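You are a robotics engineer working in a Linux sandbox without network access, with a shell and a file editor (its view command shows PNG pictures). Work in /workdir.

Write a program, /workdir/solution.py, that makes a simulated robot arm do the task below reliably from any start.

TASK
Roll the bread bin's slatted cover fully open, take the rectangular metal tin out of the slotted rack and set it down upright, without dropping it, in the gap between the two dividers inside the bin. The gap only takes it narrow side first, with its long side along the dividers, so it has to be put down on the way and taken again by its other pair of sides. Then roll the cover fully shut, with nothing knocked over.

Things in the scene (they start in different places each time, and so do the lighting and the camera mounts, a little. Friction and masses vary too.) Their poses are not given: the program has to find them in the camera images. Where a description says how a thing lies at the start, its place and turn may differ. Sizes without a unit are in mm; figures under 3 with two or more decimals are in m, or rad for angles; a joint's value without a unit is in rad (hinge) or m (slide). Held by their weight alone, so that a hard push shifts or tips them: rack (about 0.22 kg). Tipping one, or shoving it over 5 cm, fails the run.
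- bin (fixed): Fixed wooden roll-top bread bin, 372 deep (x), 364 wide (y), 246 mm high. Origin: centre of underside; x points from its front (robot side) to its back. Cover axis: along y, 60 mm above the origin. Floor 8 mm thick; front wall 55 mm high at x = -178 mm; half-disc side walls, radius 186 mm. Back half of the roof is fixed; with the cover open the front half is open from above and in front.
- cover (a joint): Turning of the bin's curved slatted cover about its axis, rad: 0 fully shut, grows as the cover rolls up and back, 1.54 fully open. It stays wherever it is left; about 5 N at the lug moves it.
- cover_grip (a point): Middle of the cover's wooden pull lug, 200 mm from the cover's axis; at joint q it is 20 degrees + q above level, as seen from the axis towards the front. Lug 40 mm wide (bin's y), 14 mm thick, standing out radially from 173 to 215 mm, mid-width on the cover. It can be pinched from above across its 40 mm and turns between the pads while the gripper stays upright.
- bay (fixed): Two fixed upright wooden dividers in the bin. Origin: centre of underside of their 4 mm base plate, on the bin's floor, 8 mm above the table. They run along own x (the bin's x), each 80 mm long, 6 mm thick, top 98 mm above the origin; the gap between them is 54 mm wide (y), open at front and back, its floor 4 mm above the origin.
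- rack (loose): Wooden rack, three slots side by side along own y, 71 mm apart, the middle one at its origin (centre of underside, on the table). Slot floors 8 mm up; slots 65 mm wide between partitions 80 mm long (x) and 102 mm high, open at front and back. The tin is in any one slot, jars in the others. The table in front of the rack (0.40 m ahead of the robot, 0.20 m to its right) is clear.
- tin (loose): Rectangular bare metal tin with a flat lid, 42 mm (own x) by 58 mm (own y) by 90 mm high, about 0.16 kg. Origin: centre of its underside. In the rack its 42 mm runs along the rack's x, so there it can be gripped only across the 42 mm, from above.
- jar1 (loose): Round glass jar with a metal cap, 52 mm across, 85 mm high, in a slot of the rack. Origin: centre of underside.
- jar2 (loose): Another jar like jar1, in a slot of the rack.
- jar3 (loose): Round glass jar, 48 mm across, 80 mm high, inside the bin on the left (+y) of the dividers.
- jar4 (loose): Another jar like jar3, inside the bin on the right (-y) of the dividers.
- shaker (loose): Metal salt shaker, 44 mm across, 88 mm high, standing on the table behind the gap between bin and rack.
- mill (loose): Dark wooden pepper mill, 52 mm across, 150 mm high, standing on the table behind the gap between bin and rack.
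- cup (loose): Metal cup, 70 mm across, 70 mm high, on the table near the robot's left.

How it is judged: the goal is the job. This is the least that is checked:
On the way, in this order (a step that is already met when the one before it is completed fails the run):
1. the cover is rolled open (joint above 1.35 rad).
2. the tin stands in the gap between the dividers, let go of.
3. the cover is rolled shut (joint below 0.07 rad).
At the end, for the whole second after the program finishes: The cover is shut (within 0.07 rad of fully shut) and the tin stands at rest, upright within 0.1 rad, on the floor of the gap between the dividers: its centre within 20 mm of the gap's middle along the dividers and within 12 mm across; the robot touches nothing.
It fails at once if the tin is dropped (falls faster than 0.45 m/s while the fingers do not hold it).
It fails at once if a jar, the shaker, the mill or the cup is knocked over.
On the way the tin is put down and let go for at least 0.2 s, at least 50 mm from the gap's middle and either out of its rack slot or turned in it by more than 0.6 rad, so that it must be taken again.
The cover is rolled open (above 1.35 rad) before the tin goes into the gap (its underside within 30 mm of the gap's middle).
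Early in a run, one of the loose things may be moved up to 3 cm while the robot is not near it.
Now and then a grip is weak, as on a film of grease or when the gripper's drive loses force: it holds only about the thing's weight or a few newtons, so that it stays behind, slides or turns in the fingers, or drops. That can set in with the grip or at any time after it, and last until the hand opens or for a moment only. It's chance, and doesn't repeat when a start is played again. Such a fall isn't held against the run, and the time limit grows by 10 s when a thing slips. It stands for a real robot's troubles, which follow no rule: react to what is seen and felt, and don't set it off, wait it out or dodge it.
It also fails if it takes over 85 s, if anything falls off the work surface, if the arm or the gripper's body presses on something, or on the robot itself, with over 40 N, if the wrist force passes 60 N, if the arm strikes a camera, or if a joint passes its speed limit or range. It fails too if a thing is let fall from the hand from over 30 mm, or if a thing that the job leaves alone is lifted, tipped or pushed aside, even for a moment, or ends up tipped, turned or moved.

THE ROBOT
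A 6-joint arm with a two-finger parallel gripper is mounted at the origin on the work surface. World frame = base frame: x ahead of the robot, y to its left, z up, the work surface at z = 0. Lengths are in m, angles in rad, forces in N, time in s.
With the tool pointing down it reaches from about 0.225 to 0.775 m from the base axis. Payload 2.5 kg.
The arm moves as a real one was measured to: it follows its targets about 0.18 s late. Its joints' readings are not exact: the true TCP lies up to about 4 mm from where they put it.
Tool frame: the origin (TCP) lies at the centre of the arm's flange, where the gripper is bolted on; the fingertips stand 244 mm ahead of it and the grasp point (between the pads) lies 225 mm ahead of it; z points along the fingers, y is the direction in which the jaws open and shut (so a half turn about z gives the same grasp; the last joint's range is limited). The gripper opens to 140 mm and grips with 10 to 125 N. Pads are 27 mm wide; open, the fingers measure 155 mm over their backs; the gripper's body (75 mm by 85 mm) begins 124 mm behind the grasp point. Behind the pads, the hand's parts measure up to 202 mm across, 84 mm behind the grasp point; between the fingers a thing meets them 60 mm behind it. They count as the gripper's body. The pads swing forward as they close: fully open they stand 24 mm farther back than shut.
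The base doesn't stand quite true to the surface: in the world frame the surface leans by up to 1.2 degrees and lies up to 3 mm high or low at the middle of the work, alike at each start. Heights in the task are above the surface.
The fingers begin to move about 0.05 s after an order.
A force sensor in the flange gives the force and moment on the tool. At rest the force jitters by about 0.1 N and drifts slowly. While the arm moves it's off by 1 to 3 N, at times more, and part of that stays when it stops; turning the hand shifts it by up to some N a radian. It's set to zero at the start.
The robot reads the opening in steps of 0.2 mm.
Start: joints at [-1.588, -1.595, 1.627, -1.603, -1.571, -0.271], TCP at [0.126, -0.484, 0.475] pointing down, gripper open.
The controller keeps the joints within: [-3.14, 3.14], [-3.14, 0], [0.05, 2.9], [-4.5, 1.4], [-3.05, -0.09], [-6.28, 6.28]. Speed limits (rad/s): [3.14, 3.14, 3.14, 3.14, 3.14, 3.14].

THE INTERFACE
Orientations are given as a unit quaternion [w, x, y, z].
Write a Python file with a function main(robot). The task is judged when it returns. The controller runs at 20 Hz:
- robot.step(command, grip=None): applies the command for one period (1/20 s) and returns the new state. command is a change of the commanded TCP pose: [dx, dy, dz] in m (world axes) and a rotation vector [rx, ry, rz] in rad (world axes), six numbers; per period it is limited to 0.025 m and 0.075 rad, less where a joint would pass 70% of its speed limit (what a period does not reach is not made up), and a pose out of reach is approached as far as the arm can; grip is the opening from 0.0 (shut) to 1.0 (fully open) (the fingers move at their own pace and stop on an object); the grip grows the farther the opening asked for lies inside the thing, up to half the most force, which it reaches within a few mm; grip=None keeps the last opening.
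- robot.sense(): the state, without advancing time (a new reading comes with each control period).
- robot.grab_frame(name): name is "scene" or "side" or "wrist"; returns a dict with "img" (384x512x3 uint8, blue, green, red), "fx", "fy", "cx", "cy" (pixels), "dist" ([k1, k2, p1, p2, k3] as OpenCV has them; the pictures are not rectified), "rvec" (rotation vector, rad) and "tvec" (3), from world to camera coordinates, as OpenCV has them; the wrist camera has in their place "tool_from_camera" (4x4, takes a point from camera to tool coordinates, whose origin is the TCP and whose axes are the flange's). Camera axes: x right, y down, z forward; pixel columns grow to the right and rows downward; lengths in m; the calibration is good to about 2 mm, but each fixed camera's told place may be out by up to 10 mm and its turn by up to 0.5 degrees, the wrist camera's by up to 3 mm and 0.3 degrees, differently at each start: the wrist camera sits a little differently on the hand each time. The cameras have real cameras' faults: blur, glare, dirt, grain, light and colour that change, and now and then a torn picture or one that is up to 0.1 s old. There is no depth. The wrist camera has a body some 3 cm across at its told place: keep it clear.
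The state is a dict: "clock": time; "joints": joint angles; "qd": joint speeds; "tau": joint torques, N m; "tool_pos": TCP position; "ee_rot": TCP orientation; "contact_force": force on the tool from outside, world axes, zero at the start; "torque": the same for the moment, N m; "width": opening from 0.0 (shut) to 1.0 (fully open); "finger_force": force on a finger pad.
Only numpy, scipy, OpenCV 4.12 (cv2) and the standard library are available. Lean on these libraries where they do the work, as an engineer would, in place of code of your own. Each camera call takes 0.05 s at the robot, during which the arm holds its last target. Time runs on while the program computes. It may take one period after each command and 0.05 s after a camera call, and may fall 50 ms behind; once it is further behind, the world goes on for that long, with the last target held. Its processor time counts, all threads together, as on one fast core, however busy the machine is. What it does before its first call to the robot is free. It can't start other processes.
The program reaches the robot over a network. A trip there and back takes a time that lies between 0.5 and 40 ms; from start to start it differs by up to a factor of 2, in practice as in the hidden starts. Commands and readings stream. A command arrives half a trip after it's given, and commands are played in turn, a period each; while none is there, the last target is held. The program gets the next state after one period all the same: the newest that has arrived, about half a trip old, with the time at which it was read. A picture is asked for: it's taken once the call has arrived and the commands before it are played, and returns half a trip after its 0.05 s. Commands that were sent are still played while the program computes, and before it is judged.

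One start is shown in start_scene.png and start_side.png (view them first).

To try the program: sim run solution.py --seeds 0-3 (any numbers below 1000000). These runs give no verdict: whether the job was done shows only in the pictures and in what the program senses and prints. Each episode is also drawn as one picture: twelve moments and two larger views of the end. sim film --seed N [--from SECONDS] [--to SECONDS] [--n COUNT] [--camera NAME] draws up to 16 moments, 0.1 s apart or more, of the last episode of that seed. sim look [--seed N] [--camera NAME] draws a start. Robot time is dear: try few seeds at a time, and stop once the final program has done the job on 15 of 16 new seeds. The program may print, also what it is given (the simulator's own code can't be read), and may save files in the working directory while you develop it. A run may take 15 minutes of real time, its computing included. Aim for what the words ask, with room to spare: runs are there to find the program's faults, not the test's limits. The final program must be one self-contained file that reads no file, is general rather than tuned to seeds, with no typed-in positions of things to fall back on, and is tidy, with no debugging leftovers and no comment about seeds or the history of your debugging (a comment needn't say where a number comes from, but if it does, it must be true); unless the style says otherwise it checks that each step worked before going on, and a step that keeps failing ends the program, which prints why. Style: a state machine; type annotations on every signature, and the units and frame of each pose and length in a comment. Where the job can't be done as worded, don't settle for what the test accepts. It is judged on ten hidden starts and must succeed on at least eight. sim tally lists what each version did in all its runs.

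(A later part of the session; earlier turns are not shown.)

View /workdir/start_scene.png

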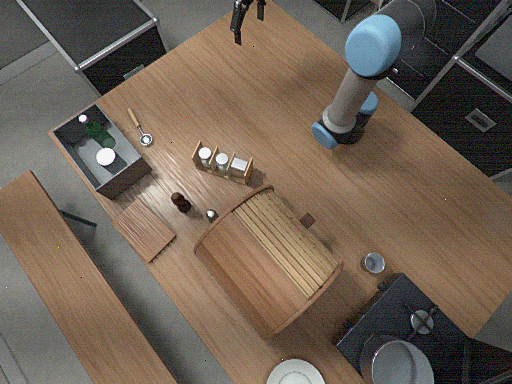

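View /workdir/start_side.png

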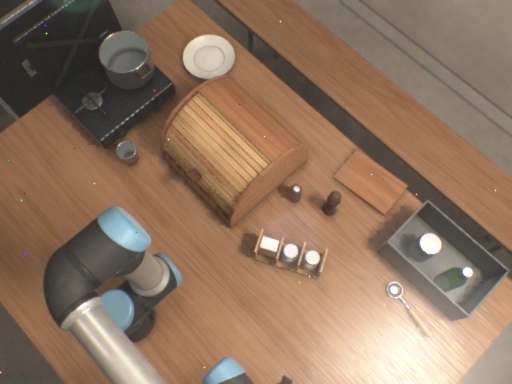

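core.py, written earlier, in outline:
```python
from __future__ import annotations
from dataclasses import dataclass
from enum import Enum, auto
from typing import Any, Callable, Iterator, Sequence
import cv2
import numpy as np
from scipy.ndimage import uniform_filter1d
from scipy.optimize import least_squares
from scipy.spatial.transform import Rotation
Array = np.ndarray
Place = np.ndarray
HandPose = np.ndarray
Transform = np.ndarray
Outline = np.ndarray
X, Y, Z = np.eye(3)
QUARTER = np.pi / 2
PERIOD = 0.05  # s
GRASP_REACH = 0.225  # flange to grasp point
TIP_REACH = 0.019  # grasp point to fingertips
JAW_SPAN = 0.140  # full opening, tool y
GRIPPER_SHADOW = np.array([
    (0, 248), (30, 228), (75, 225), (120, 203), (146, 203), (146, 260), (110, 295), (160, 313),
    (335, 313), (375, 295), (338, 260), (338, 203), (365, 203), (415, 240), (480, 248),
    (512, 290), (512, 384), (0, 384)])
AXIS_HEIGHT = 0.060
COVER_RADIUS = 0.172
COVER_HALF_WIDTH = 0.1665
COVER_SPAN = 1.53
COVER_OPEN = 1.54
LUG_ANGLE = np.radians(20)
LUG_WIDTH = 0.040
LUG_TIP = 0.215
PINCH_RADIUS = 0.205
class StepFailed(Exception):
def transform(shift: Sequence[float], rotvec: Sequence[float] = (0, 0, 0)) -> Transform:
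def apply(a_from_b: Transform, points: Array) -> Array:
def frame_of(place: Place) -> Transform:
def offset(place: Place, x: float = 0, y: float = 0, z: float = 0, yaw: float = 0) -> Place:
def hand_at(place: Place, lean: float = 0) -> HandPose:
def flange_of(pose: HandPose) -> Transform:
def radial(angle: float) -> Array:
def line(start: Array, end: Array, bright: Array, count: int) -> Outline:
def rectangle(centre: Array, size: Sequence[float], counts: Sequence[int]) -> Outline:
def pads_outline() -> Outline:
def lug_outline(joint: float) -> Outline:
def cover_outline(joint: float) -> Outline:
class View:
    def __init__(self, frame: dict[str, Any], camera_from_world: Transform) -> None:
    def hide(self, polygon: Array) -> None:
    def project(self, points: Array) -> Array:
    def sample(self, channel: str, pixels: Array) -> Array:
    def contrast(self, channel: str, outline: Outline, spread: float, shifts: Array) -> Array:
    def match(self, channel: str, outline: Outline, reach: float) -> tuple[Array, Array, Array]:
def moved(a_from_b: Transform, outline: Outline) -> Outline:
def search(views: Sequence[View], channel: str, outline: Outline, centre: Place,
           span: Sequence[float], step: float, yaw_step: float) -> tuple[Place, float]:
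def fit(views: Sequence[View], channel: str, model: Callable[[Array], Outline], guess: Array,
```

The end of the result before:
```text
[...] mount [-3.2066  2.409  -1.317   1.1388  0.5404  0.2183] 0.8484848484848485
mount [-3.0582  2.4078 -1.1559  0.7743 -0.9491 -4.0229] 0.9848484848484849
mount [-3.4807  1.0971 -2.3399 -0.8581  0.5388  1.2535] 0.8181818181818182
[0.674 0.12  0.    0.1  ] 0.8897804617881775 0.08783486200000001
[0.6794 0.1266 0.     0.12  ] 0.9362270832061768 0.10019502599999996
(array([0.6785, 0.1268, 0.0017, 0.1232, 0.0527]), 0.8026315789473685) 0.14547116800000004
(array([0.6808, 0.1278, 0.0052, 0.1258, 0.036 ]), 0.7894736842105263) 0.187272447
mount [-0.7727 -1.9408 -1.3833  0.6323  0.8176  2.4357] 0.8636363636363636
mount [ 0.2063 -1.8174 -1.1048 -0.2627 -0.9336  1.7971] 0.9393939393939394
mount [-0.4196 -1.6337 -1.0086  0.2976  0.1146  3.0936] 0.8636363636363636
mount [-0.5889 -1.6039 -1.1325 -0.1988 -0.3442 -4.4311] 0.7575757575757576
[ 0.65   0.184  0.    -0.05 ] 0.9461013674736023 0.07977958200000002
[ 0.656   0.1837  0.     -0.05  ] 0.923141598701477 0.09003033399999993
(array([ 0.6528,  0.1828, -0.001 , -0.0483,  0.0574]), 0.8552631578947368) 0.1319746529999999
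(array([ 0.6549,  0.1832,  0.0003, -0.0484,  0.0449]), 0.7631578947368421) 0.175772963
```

```bash
cd /workdir; cat > e1.py <<'E'

def main(robot):
    cv2.setNumThreads(1)
    a=Arm(robot)
    vs=[a.fixed_view('scene'),a.fixed_view('side')]
    a.calibrate_wrist()
    p,sc=search(vs,'light',cover_outline(.04),np.array([.65,.12,0,0]),(.16,.2,.4),.008,.05);print(p,sc)
    up=a.target.copy();up[2]=.36
    a.move(up,hand_at(offset(p,-.11,0,.37)))
    v=a.wrist_view()
    p,sc=search([v],'light',cover_outline(.04),p,(.03,.03,.08),.003,.02);print(p,sc)
    mod=lambda p:moved(frame_of(p),cover_outline(p[4]))
    x,sh=fit([v],'light',mod,np.r_[p,.04],[.01,.01,.006,.03,.05],(6,3,1.5));print(x,sh)
    def lug(q,r=PINCH_RADIUS,z=0): return hand_at(offset(x[:4],*(AXIS_HEIGHT*Z+z*Z+r*radial(LUG_ANGLE+q))),.2)
    hv=lug(x[4],z=.08)
    a.move(hand_at(offset(p,-.2,0,.33),.15),hv)
    v2=a.wrist_view()
    x,sh=fit([v,v2],'light',mod,x,[.01,.01,.006,.03,.05],(4,2.5,1.5));print(x,sh,a.state['clock'])
    a.set_jaws(.07)
    a.move(lug(x[4]),speed=.15)
    f0=a.force()
    for w in(.044,.041,.040,.0395,.039,.0385,.038):
        for i in range(4): a.step(a.target,w)
        print(w,a.opening(),a.state['finger_force'],a.force()-f0)
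    a.wrist_view()
    q=x[4];R=frame_of(x)[:3,:3];i=0
    while q<1.62:
        i+=1
        q+=min(.025,.003*i) if q<1.46 else .004
        a.step(lug(q))
        loc=R.T@(a.pose()[:3]-x[:3])-AXIS_HEIGHT*Z;an=np.arctan2(loc[2],-loc[0]);f=R.T@(a.force()-f0)
        ft=f@radial(an+QUARTER)
        if i%3==0 or q>1.5: print('%.3f %.3f r %.1f  t %.1f r %.1f y %.1f  ff %.1f w %.1f'%(q,an-LUG_ANGLE,np.hypot(loc[0],loc[2])*1e3,ft,f@radial(an),f[1],a.state['finger_force'],a.opening()*1e3))
        if np.linalg.norm(f)>25: break
    for i in range(8): a.step(a.pose() if i==0 else a.target); print(a.force()-f0)
    a.wrist_view()
    a.set_jaws(.07)
    a.move(lug(1.5,z=.06),speed=.2)
    a.set_jaws(.14)
    a.wrist_view()
    a.move(hand_at(offset(x[:4],-.1,0,.32)))
    a.wrist_view()
    a.move(hand_at(offset(x[:4],-.12,0,.29,-QUARTER)))
    a.wrist_view()
    a.move(np.array([.42,-.2,.3,-QUARTER,0]),opening=0)
    for xy in[(.42,-.2),(.28,-.2),(.28,-.4),(.42,-.4),(.3,.05)]:
        a.move(np.r_[a.target[:2],max(.05,a.target[2]),-QUARTER,0],np.r_[xy,.05,-QUARTER,0],np.r_[xy,.031,-QUARTER,0])
        f0=a.force()
        for i in range(60):
            a.step(a.target-[0,0,.0004,0,0])
            if (a.force()-f0)[2]>4: break
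        print(xy,a.pose()[2]-.019,a.force()-f0)
        for i in range(3): a.step(a.target);print('   ',a.pose()[2]-.019,a.target[2]-.019,(a.force()-f0)[2])
E
cat core.py e1.py rec.py > dev.py; sim run dev.py --seeds 2
```

```text
seed 2: stopped at 24.09 s: the force at the wrist passed 60 N (24.09 s, 0.19 s of it while the program computed)
  peaks (forces smoothed over 0.04 s; joint_speed as a share of its limit): {'wrist_N': 60.6, 'joint_speed': 0.41}
  printed:
    mount [ 0.069   2.5187 -0.5322  0.4723 -0.7569  1.9807] 1.0
    [ 0.626  0.232  0.    -0.1  ] 0.7679017782211304
    [ 0.6317  0.2284  0.     -0.08  ] 0.8810835480690002
    [ 0.6261  0.2275 -0.0025 -0.0849  0.0807] 0.8157894736842105
    [ 0.6253  0.2275 -0.0022 -0.0891  0.0837] 0.7763157894736842 4.9
    0.044 0.04407 0.0 [0.2467 0.1504 0.4191]
    0.041 0.041145 1.6969308257102966 [0.9242 3.6319 0.4045]
    0.04 0.04017 3.735170541331172 [1.3477 6.0724 0.3738]
    0.0395 0.039779999999999996 8.692549243569374 [0.9085 6.5258 1.143 ]
    0.039 0.039585 14.409036040306091 [0.388  6.7632 1.9897]
    0.0385 0.039194999999999994 20.43845236301422 [0.1102 7.3818 2.3508]
    0.038 0.039 26.66325330734253 [-0.8568  7.393   2.5492]
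    0.102 0.085 r 205.2  t -3.3 r -3.2 y 8.1  ff 26.4 w 39.0
    0.147 0.099 r 205.2  t -6.0 r -5.5 y 9.7  ff 26.4 w 39.0
    0.217 0.139 r 205.1  t -6.4 r -5.5 y 9.9  ff 26.5 w 39.0
    0.292 0.202 r 205.0  t -7.0 r -3.2 y 9.5  ff 26.6 w 39.0
    0.367 0.274 r 204.9  t -6.6 r -2.2 y 9.5  ff 26.7 w 39.0
    0.442 0.348 r 204.8  t -5.7 r -1.9 y 10.4  ff 26.8 w 39.0
    0.517 0.423 r 204.8  t -6.3 r -1.8 y 10.0  ff 27.0 w 39.0
    0.592 0.498 r 204.7  t -5.6 r -2.8 y 9.2  ff 27.2 w 39.0
    0.667 0.573 r 204.7  t -5.7 r -1.2 y 9.6  ff 27.4 w 39.0
    0.742 0.648 r 204.6  t -5.3 r -0.4 y 9.4  ff 27.6 w 39.0
    0.817 0.724 r 204.6  t -5.2 r -1.1 y 8.8  ff 27.8 w 39.0
    0.892 0.799 r 204.6  t -5.0 r 0.2 y 8.8  ff 27.9 w 39.0
    0.967 0.874 r 204.6  t -4.9 r -0.4 y 7.9  ff 27.9 w 39.0
    1.042 0.950 r 204.6  t -4.2 r 0.9 y 8.1  ff 28.0 w 39.0
    1.117 1.025 r 204.6  t -4.4 r 1.6 y 6.8  ff 28.0 w 39.0
    1.192 1.101 r 204.6  t -4.7 r 0.9 y 6.4  ff 28.0 w 39.0
    1.267 1.176 r 204.7  t -4.7 r 2.1 y 5.8  ff 28.0 w 39.0
    1.342 1.251 r 204.7  t -3.4 r 2.2 y 5.7  ff 28.0 w 39.0
    1.417 1.327 r 204.8  t -3.9 r 3.7 y 3.7  ff 28.0 w 39.0
    1.471 1.402 r 204.9  t -3.1 r 3.0 y 3.0  ff 27.9 w 39.0
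    1.483 1.453 r 205.0  t -12.8 r 7.7 y 2.2  ff 33.1 w 39.0
    [-21.1667   2.0853  15.8891]
    [-19.5497   2.1467  14.9442]
    [-11.9696   2.1358   9.4288]
    [-6.4821  2.4323  5.926 ]
    [-3.3127  2.2938  3.8811]
    [-0.9318  2.2827  3.055 ]
    [0.4031 2.8122 2.5354]
    [0.9221 2.8792 2.0153]
    (0.42, -0.2) 0.0022940645659406296 [-1.3297  3.8807  9.6486]
        0.002179190319815772 0.0007999999999999917 20.115649747296445
        0.0021108580281038354 0.0007999999999999917 27.423569390681244
        0.0020743013633844794 0.0007999999999999917 31.43884108236526
    (0.28, -0.2) 0.001165078996885189 [-4.4535  6.9385 21.3629]
        0.0010450408677770869 -0.0004000000000000496 37.36657016952212
        0.0009702834173941251 -0.0004000000000000496 49.243751196471976
        0.000929573808860041 -0.0004000000000000496 56.407216554253125
    data/r004_420811.pkl
seed 2 drawn, picture: /workdir/pics/film_5_2.png
1 run
```

```bash
cd /workdir; cat > show.py <<'E'
import pickle,cv2,numpy as np,sys,glob
fn=sorted(glob.glob('data/r*'))[-1] if len(sys.argv)<2 or sys.argv[1]=='-' else glob.glob('data/r%03d*'%int(sys.argv[1]))[0]
fr,log=pickle.load(open(fn,'rb'))
idx=[int(i) for i in sys.argv[2:]] or range(len(fr))
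ims=[cv2.putText(fr[i][1]['img'].copy(),'%d t=%.1f'%(i,fr[i][2]['clock']),(5,20),0,.6,(0,255,0),2) for i in idx]
n=3 if len(ims)<=9 else 4
while len(ims)%n: ims.append(ims[0]*0)
cv2.imwrite('m.png',np.vstack([np.hstack(ims[i:i+n]) for i in range(0,len(ims),n)]))
E
python3 show.py - 1 3 4 5 6 7 8 9 10
```

View /workdir/m.png

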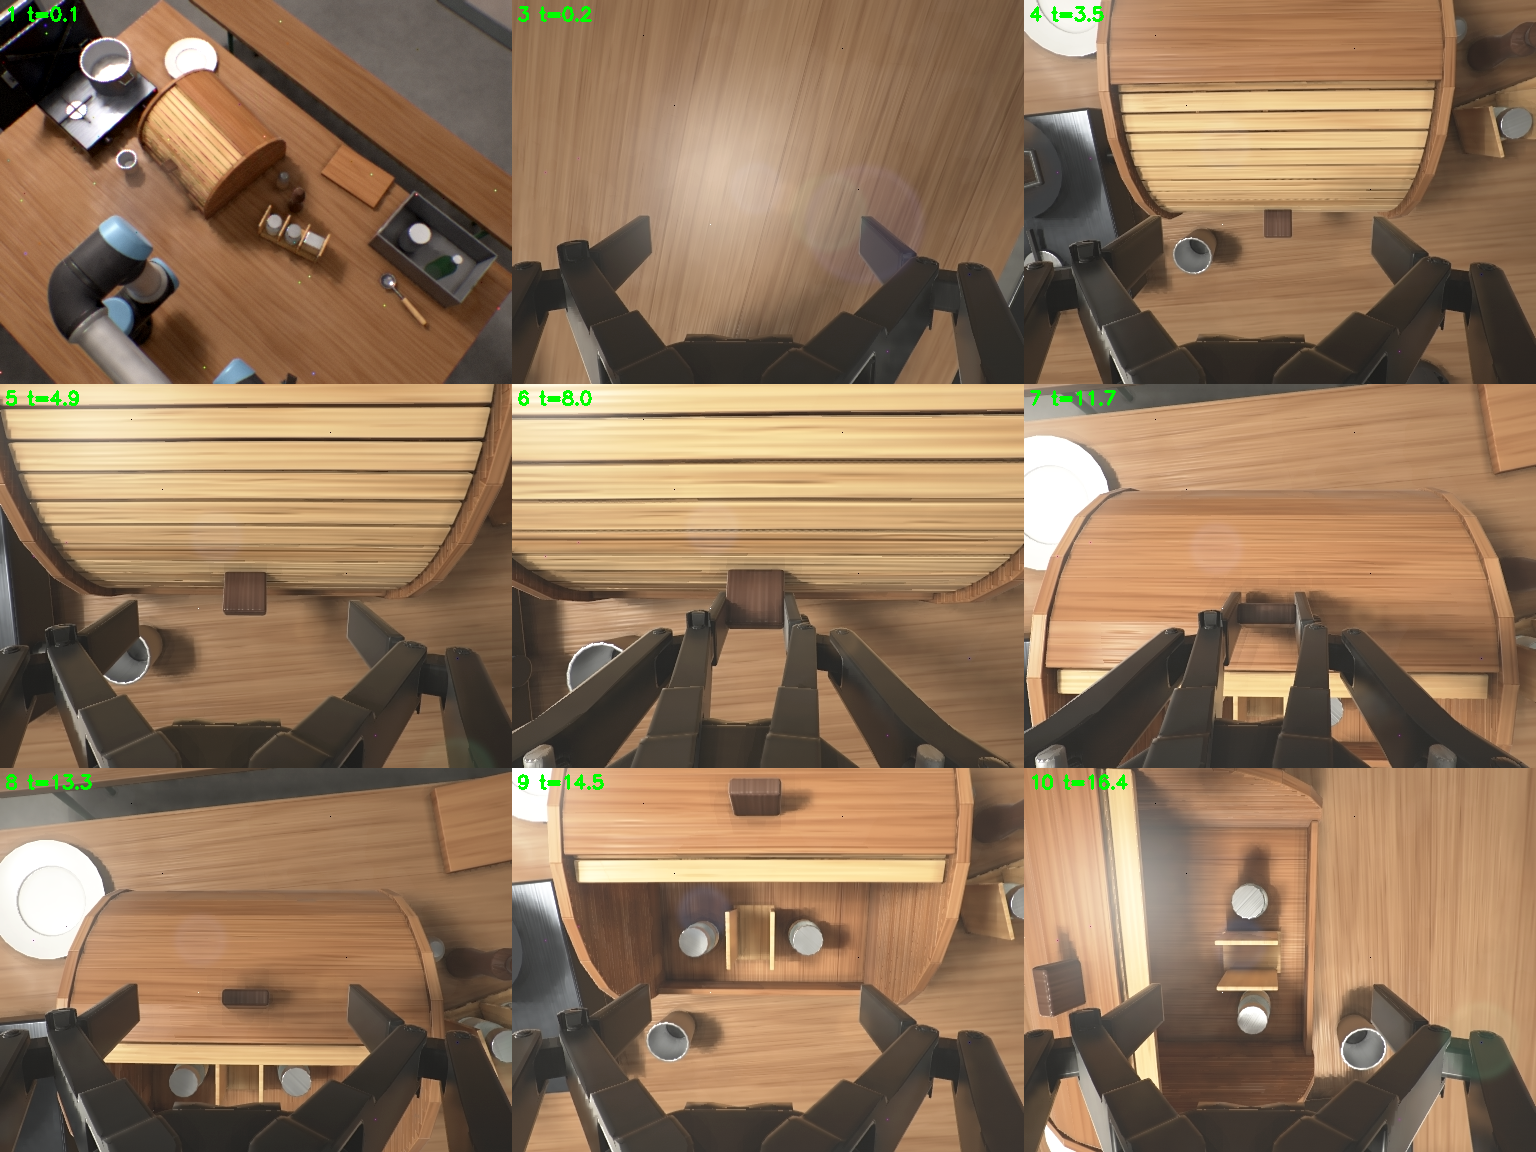

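```bash
cd /workdir; cat > dv.py <<'E'
import pickle,glob,time,cv2,numpy as np
np.set_printoptions(precision=4,suppress=True,linewidth=200)
cv2.setNumThreads(1)
class Fake:
    def __init__(s,fr): s.fr=fr
    def sense(s): return s.fr[2]
    def grab_frame(s,n): return s.fr[1]
def load(M,k):
    fn=k if isinstance(k,str) else glob.glob('data/r%03d*'%k)[0]
    fr,log=pickle.load(open(fn,'rb'))
    rb=Fake(fr[2]);a=M.Arm(rb)
    if 'p1_' in fn: rb.fr=fr[10]
    a.calibrate_wrist();vs=[]
    for f in fr:
        rb.fr=f;v=a.wrist_view() if f[0]=='wrist' else a.fixed_view('')
        v.img=cv2.undistort(f[1]['img'],v.matrix,f[1]['dist']);v.st=f[2];v.flange=a.flange();vs.append(v)
    return vs,log
def draw(v,P,sc=2,im=None,col=(0,255,0),crop=None):
    if im is None: im=cv2.resize(v.img,None,fx=sc,fy=sc,interpolation=cv2.INTER_CUBIC)
    p=v.project(P[:,0] if P.ndim==3 else P)
    for q in p: cv2.circle(im,tuple(int(x) for x in np.round((q+.5)*sc-.5)),1,col,-1)
    if crop:
        c=(p.mean(0)*sc).astype(int);im=cv2.getRectSubPix(im,(crop,crop),(float(c[0]),float(c[1])))
    return im
def sheet(ims,n,fn='m.png'):
    ims=list(ims)
    while len(ims)%n: ims.append(ims[0]*0)
    cv2.imwrite(fn,np.vstack([np.hstack(ims[i:i+n]) for i in range(0,len(ims),n)]))
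E
cat > t6.py <<'E'
import core as M
from core import *
from dv import *
vs,log=load(M,4)
x=np.array([0.6253,0.2275,-0.0022,-0.0891])
B=frame_of(x);Bi=np.linalg.inv(B)
# triangulate hand-independent features: draw model
def model(q):
    P=[]
    for r in(.173,.215):
        for t in(-.007,.007):
            for y in np.linspace(-.02,.02,5): P.append(.06*Z+r*radial(LUG_ANGLE+q)+t*radial(LUG_ANGLE+q+QUARTER)+y*Y)
    for a in np.radians(np.arange(0,181,15)):
        for y in(-.182,-.172,.172,.182): P.append(.06*Z+.186*radial(a)+y*Y)
    for y in np.linspace(-.17,.17,15): P+=[np.array([-.174,y,.055]),np.array([-.182,y,.055])]
    return apply(B,np.array(P))
sheet([draw(vs[i],model(q)) for i,q in((4,.084),(5,.084),(7,1.54),(8,1.54),(9,1.54),(10,1.54))],2)
E
python3 t6.py
```

View /workdir/m.png

```text
mount [ 0.0363  2.5441 -0.5338  0.6162 -0.6611  2.0863] 1.0
```

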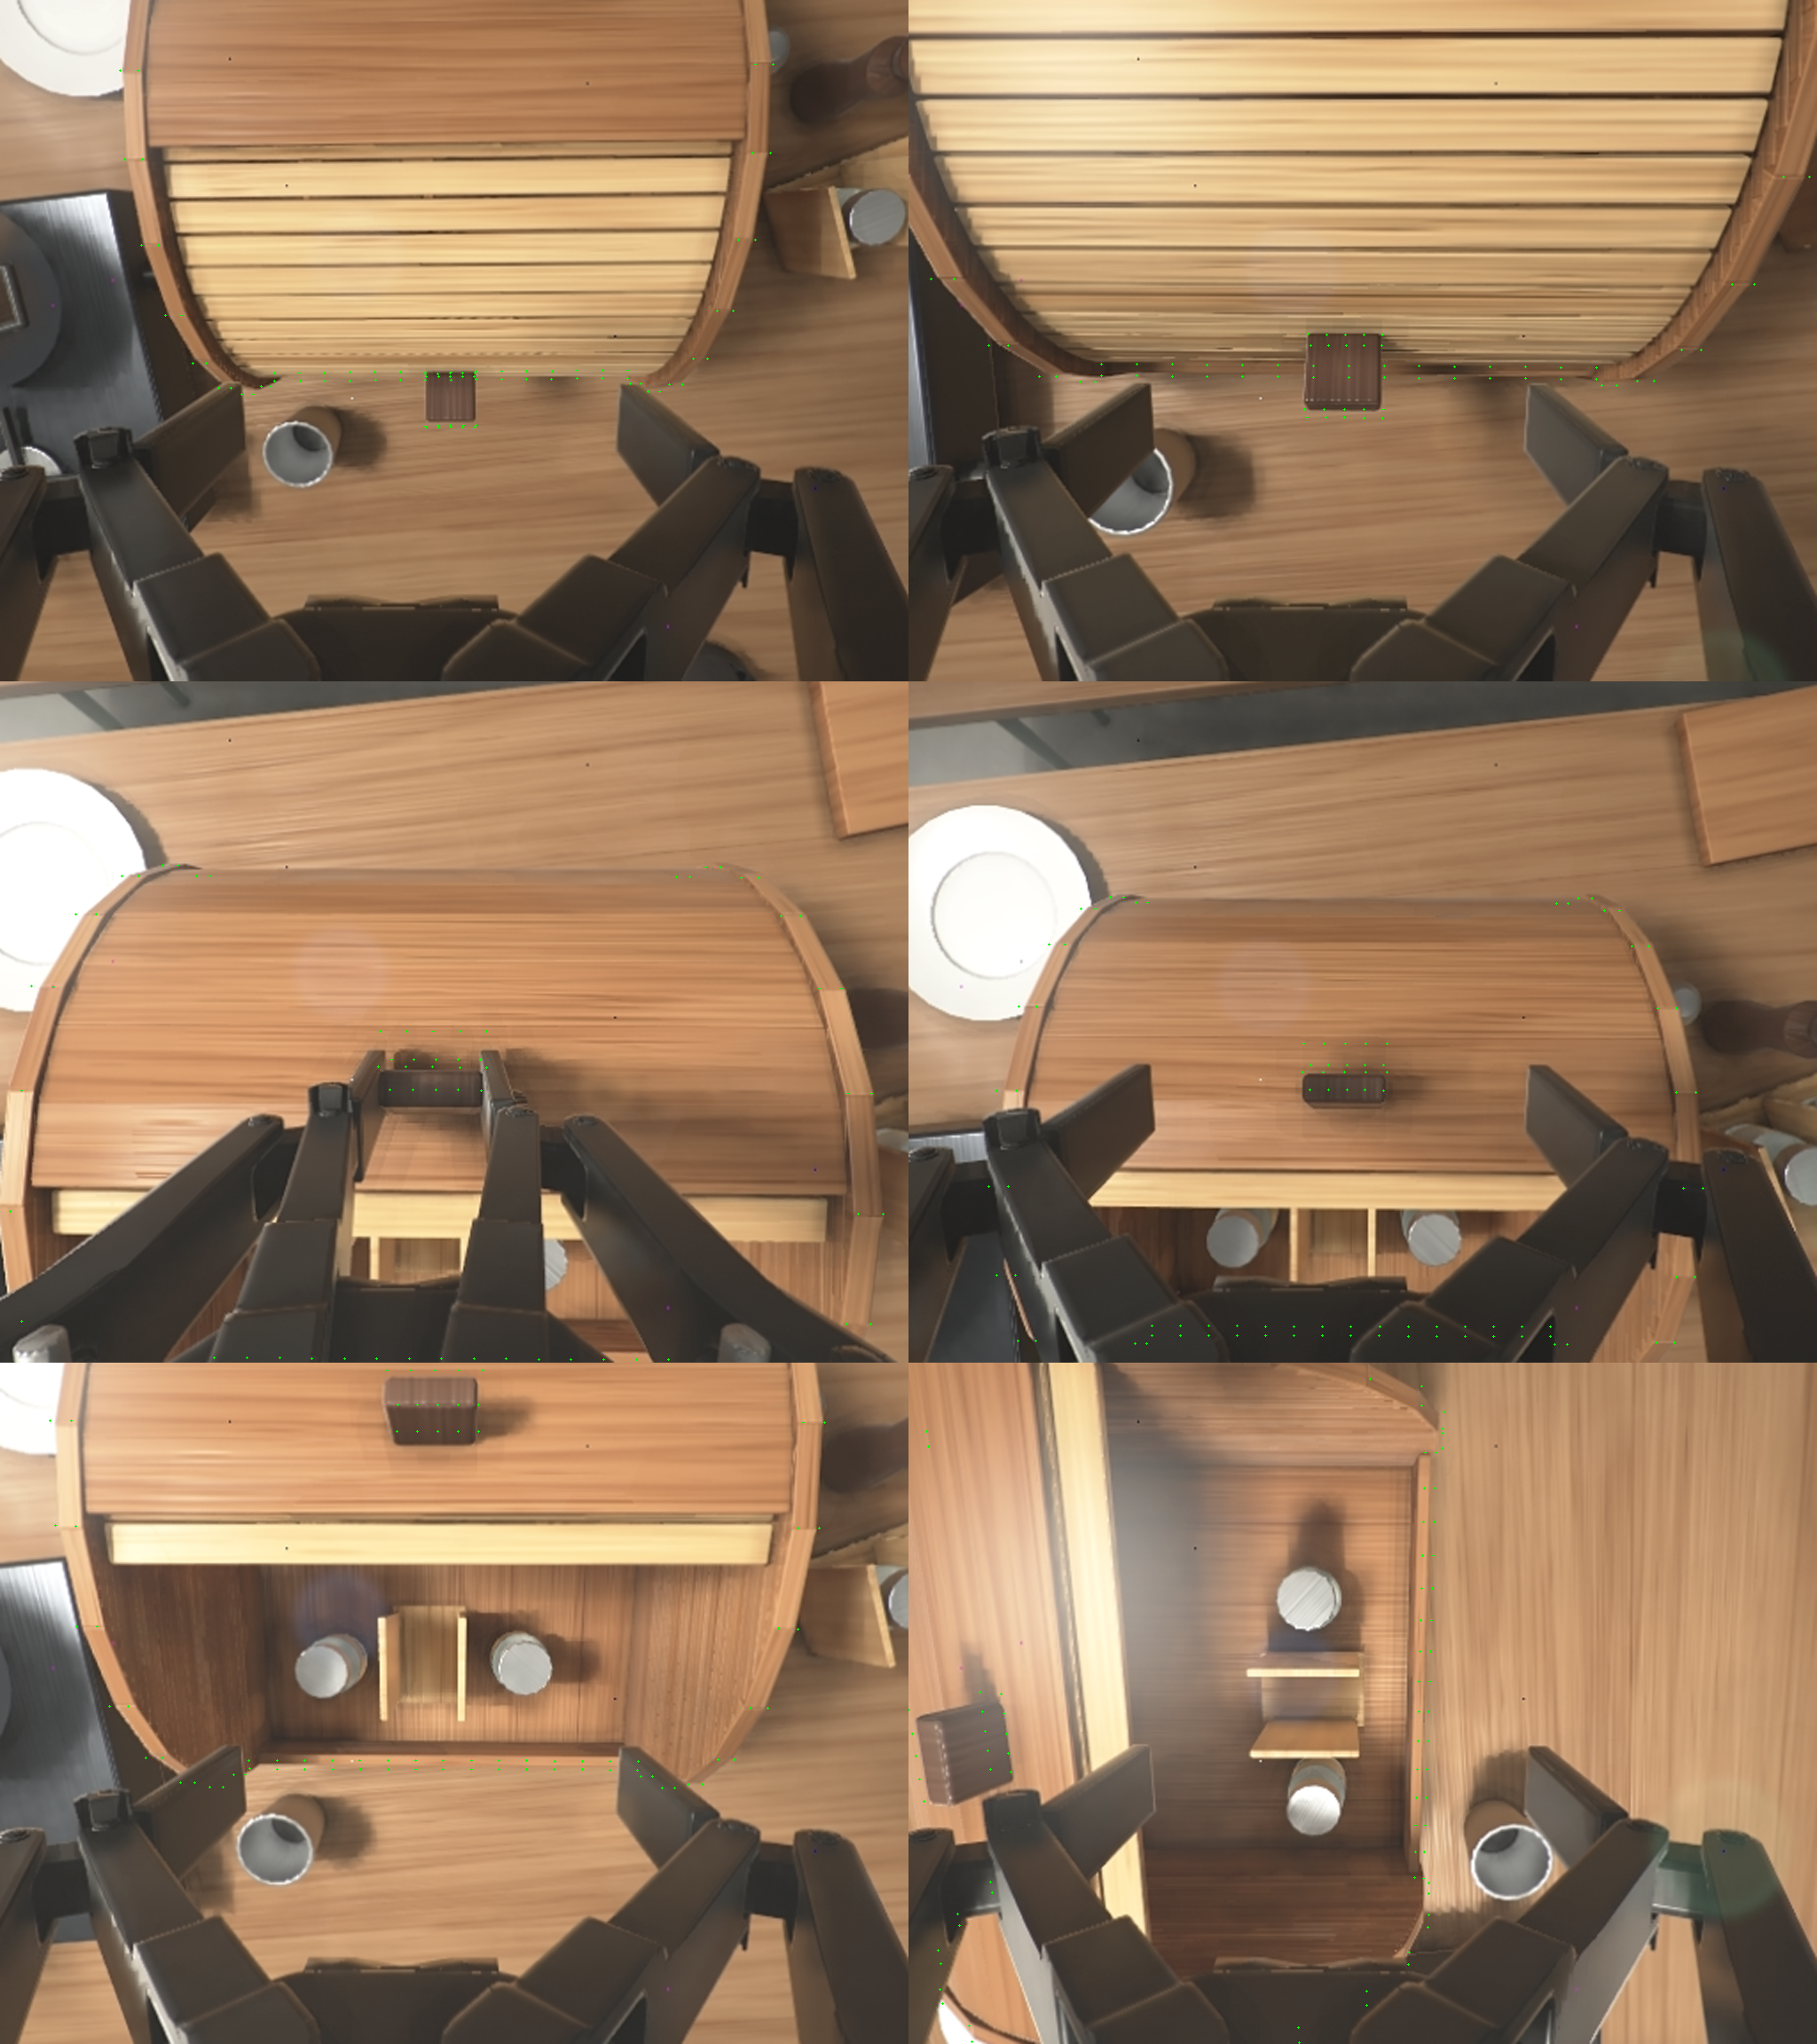

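```bash
cd /workdir; cat > t7.py <<'E'
import core as M
from core import *
from dv import *
vs,log=load(M,4)
def crop(i,x,y): return cv2.resize(vs[i].img[y:y+70,x:x+70],None,fx=7,fy=7,interpolation=cv2.INTER_CUBIC)
sheet([crop(4,55,50),crop(4,380,50),crop(9,15,60),crop(9,410,60),crop(7,0,255),crop(7,442,255),crop(5,200,175),crop(9,210,0),crop(8,210,195),crop(10,0,185),crop(10,50,5),crop(10,190,150)],4)
E
python3 t7.py
```

View /workdir/m.png

```text
mount [ 0.0363  2.5441 -0.5338  0.6162 -0.6611  2.0863] 1.0
```

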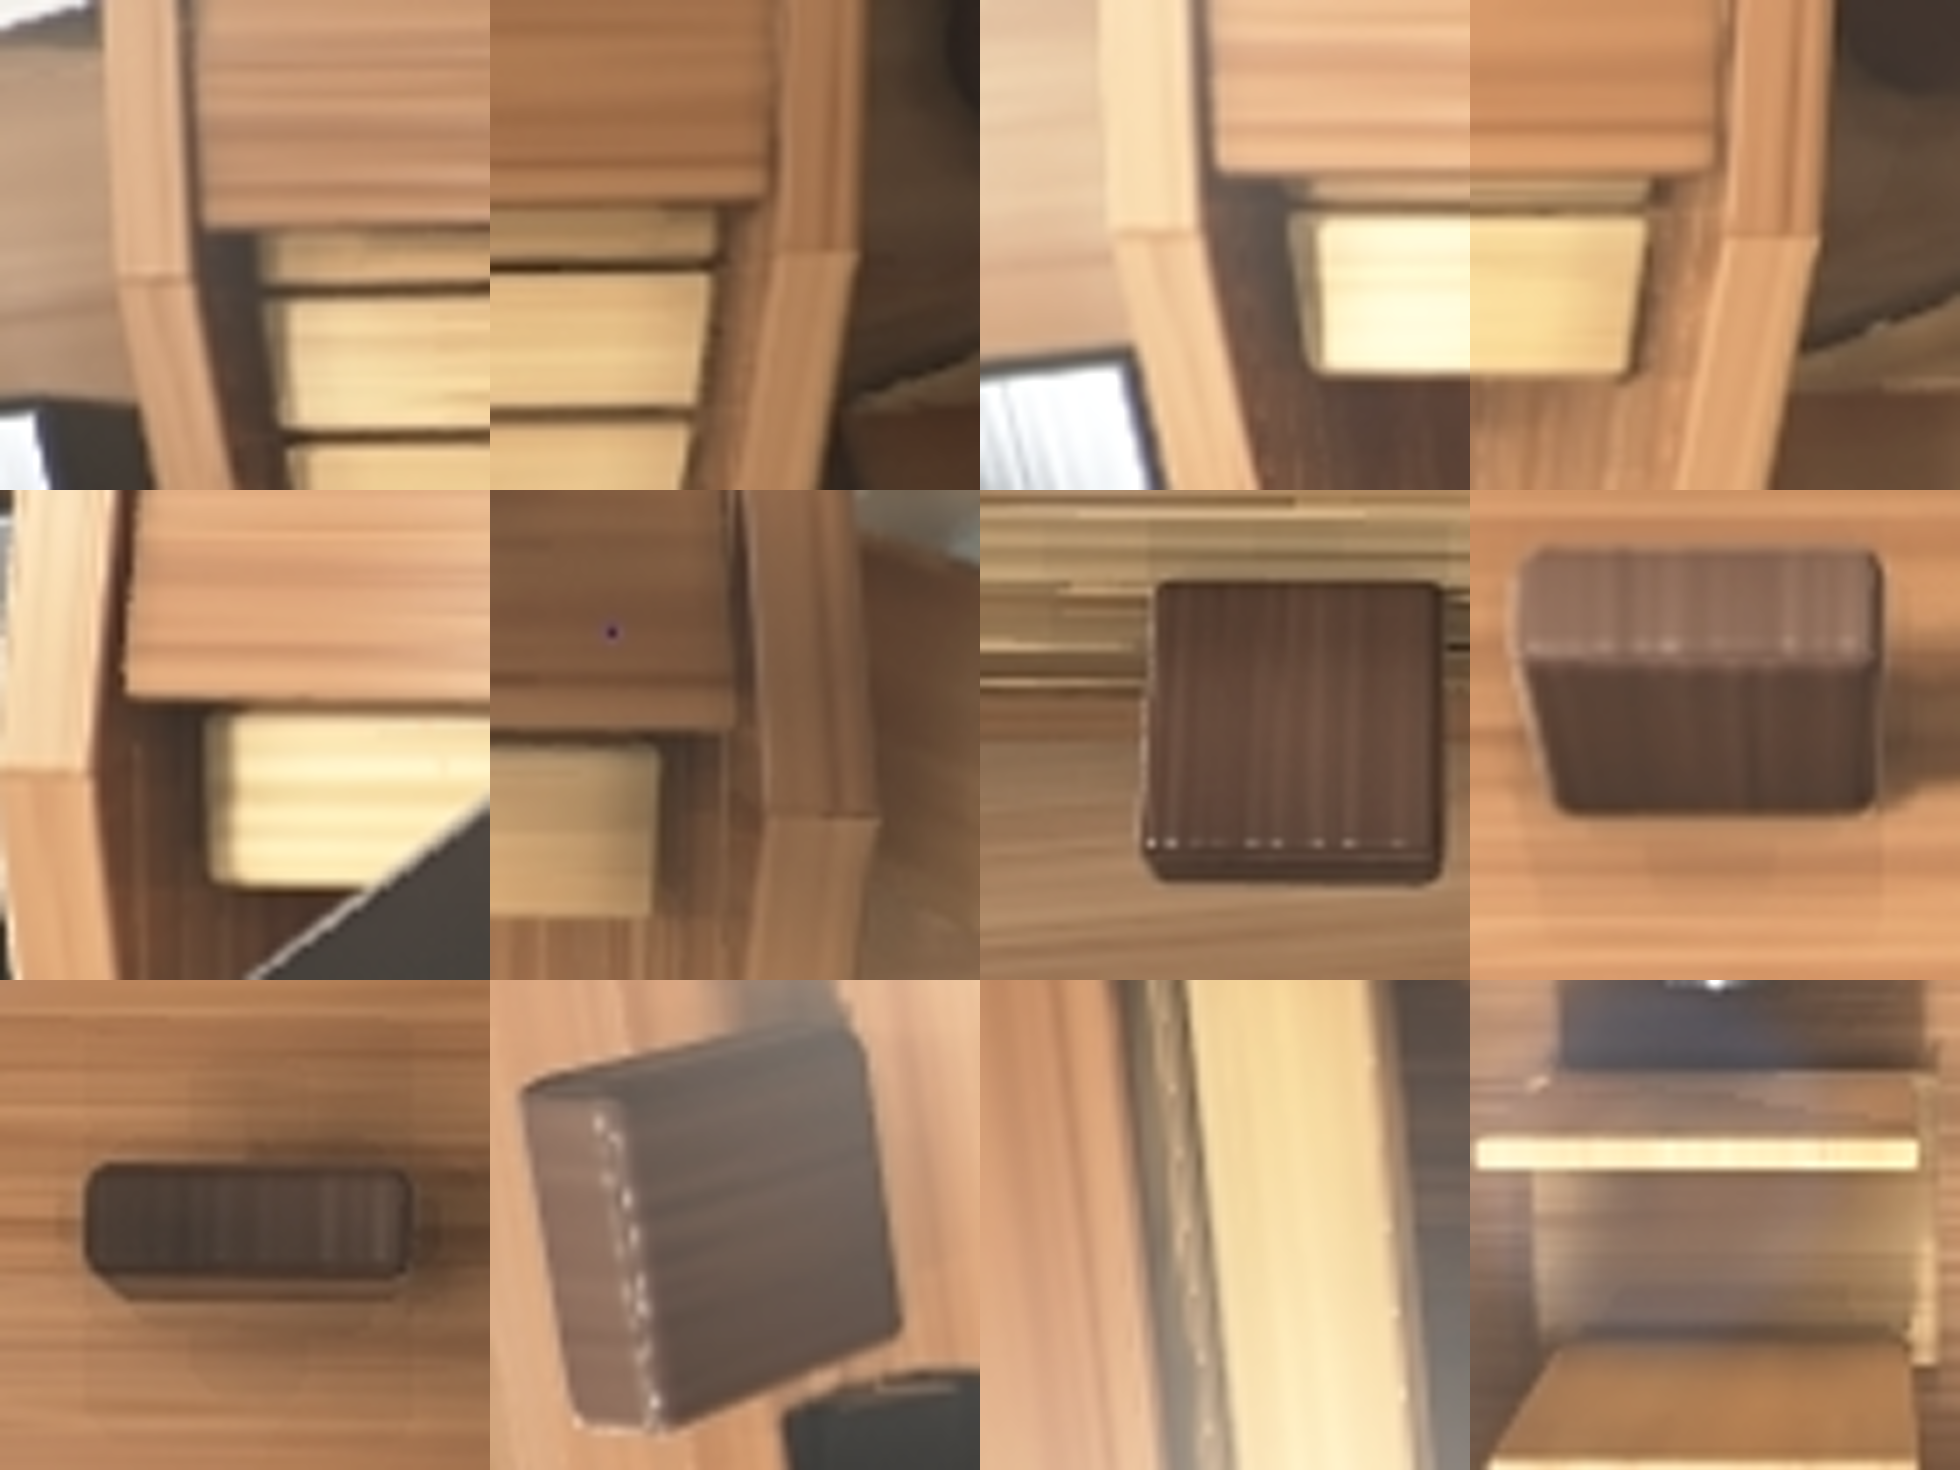

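```bash
cd /workdir; cat > t8.py <<'E'
import core as M
from core import *
from dv import *
vs,log=load(M,4)
O={'4l':(4,55,50),'4r':(4,380,50),'9l':(9,15,60),'9r':(9,410,60),'7l':(7,0,255),'7r':(7,442,255)}
pts={'outL':{'4l':(118,277),'9l':(130,232),'7l':(0,278)},'inL':{'4l':(193,278),'9l':(222,232),'7l':(93,280)},
'outR':{'4r':(370,250),'9r':(350,235),'7r':(390,328)},'inR':{'4r':(285,250),'9r':(258,235),'7r':(272,328)},
'roofL':{'4l':(205,228),'9l':(235,172),'7l':(125,208)},'roofR':{'4r':(275,203),'9r':(243,172),'7r':(245,238)},
'frL':{'9l':(328,375),'7l':(212,395)},'frR':{'9r':(165,378),'7r':(165,427)}}
R={}
for k,d in pts.items():
    s=least_squares(lambda P:np.concatenate([vs[O[c][0]].project(P)-(np.array(p)/7-.43+O[c][1:]) for c,p in d.items()]),[.6,.2,.2]);R[k]=s.x;print(k,s.x,s.fun)
c=(R['outL']+R['outR']+R['inL']+R['inR'])/4;d=R['outL']-R['outR'];yaw=np.arctan2(-d[0],d[1]);print(c-.246*Z,yaw,d[2]/d[1])
Bi=np.linalg.inv(frame_of(np.r_[c-.186*Z,yaw]))
for k in R: p=apply(Bi,R[k]);print(k,p,np.hypot(p[0],p[2]),np.arctan2(p[2],-p[0]))
E
python3 t8.py
```

```text
mount [ 0.0363  2.5441 -0.5338  0.6162 -0.6611  2.0863] 1.0
outL [0.642  0.4117 0.2344] [ 0.7572  0.8961  1.4489 -0.2198 -1.7828 -0.7257]
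inL [0.6409 0.4004 0.2354] [ 0.5691  0.6127  0.599  -0.2229 -0.9198 -0.3823]
outR [0.609  0.0488 0.2466] [ 0.147   0.4259  0.7038 -0.5431 -0.7001  0.2486]
inR [0.61   0.0604 0.2466] [ 0.5044  0.5255 -0.1006 -0.5904 -0.2725  0.1518]
roofL [0.648  0.398  0.2336] [ 0.6397  0.5798  0.9939 -0.0938 -1.3178 -0.5263]
roofR [0.6175 0.0593 0.2416] [ 0.5822  0.0054  0.2185 -0.2158 -0.6103  0.2509]
frL [0.6237 0.3978 0.2233] [ 0.8735  0.1427 -0.7451 -0.2157]
frR [0.5939 0.0619 0.2306] [ 0.2464 -0.0377 -0.2094  0.0563]
[ 0.6255  0.2303 -0.0053] -0.09073341555562651 -0.0337584861605534
outL [0.     0.1822 0.1796] 0.17961805532916716 1.570902817436318
inL [-0.0001  0.1707  0.1807] 0.1806831434805673 1.5705041460911033
outR [ 0.     -0.1823  0.1919] 0.19186939505970563 1.570896017743067
inR [ 0.     -0.1706  0.1918] 0.19182941636566564 1.5708721068488125
roofL [0.0072 0.169  0.1788] 0.17897920081639368 1.6111821185122464
roofR [ 0.0076 -0.1711  0.1868] 0.18700010013236032 1.6113669819770604
frL [-0.017   0.1666  0.1685] 0.16939274398222062 1.470265051813894
frR [-0.0162 -0.1706  0.1759] 0.17663057926284434 1.4788974006120155
```

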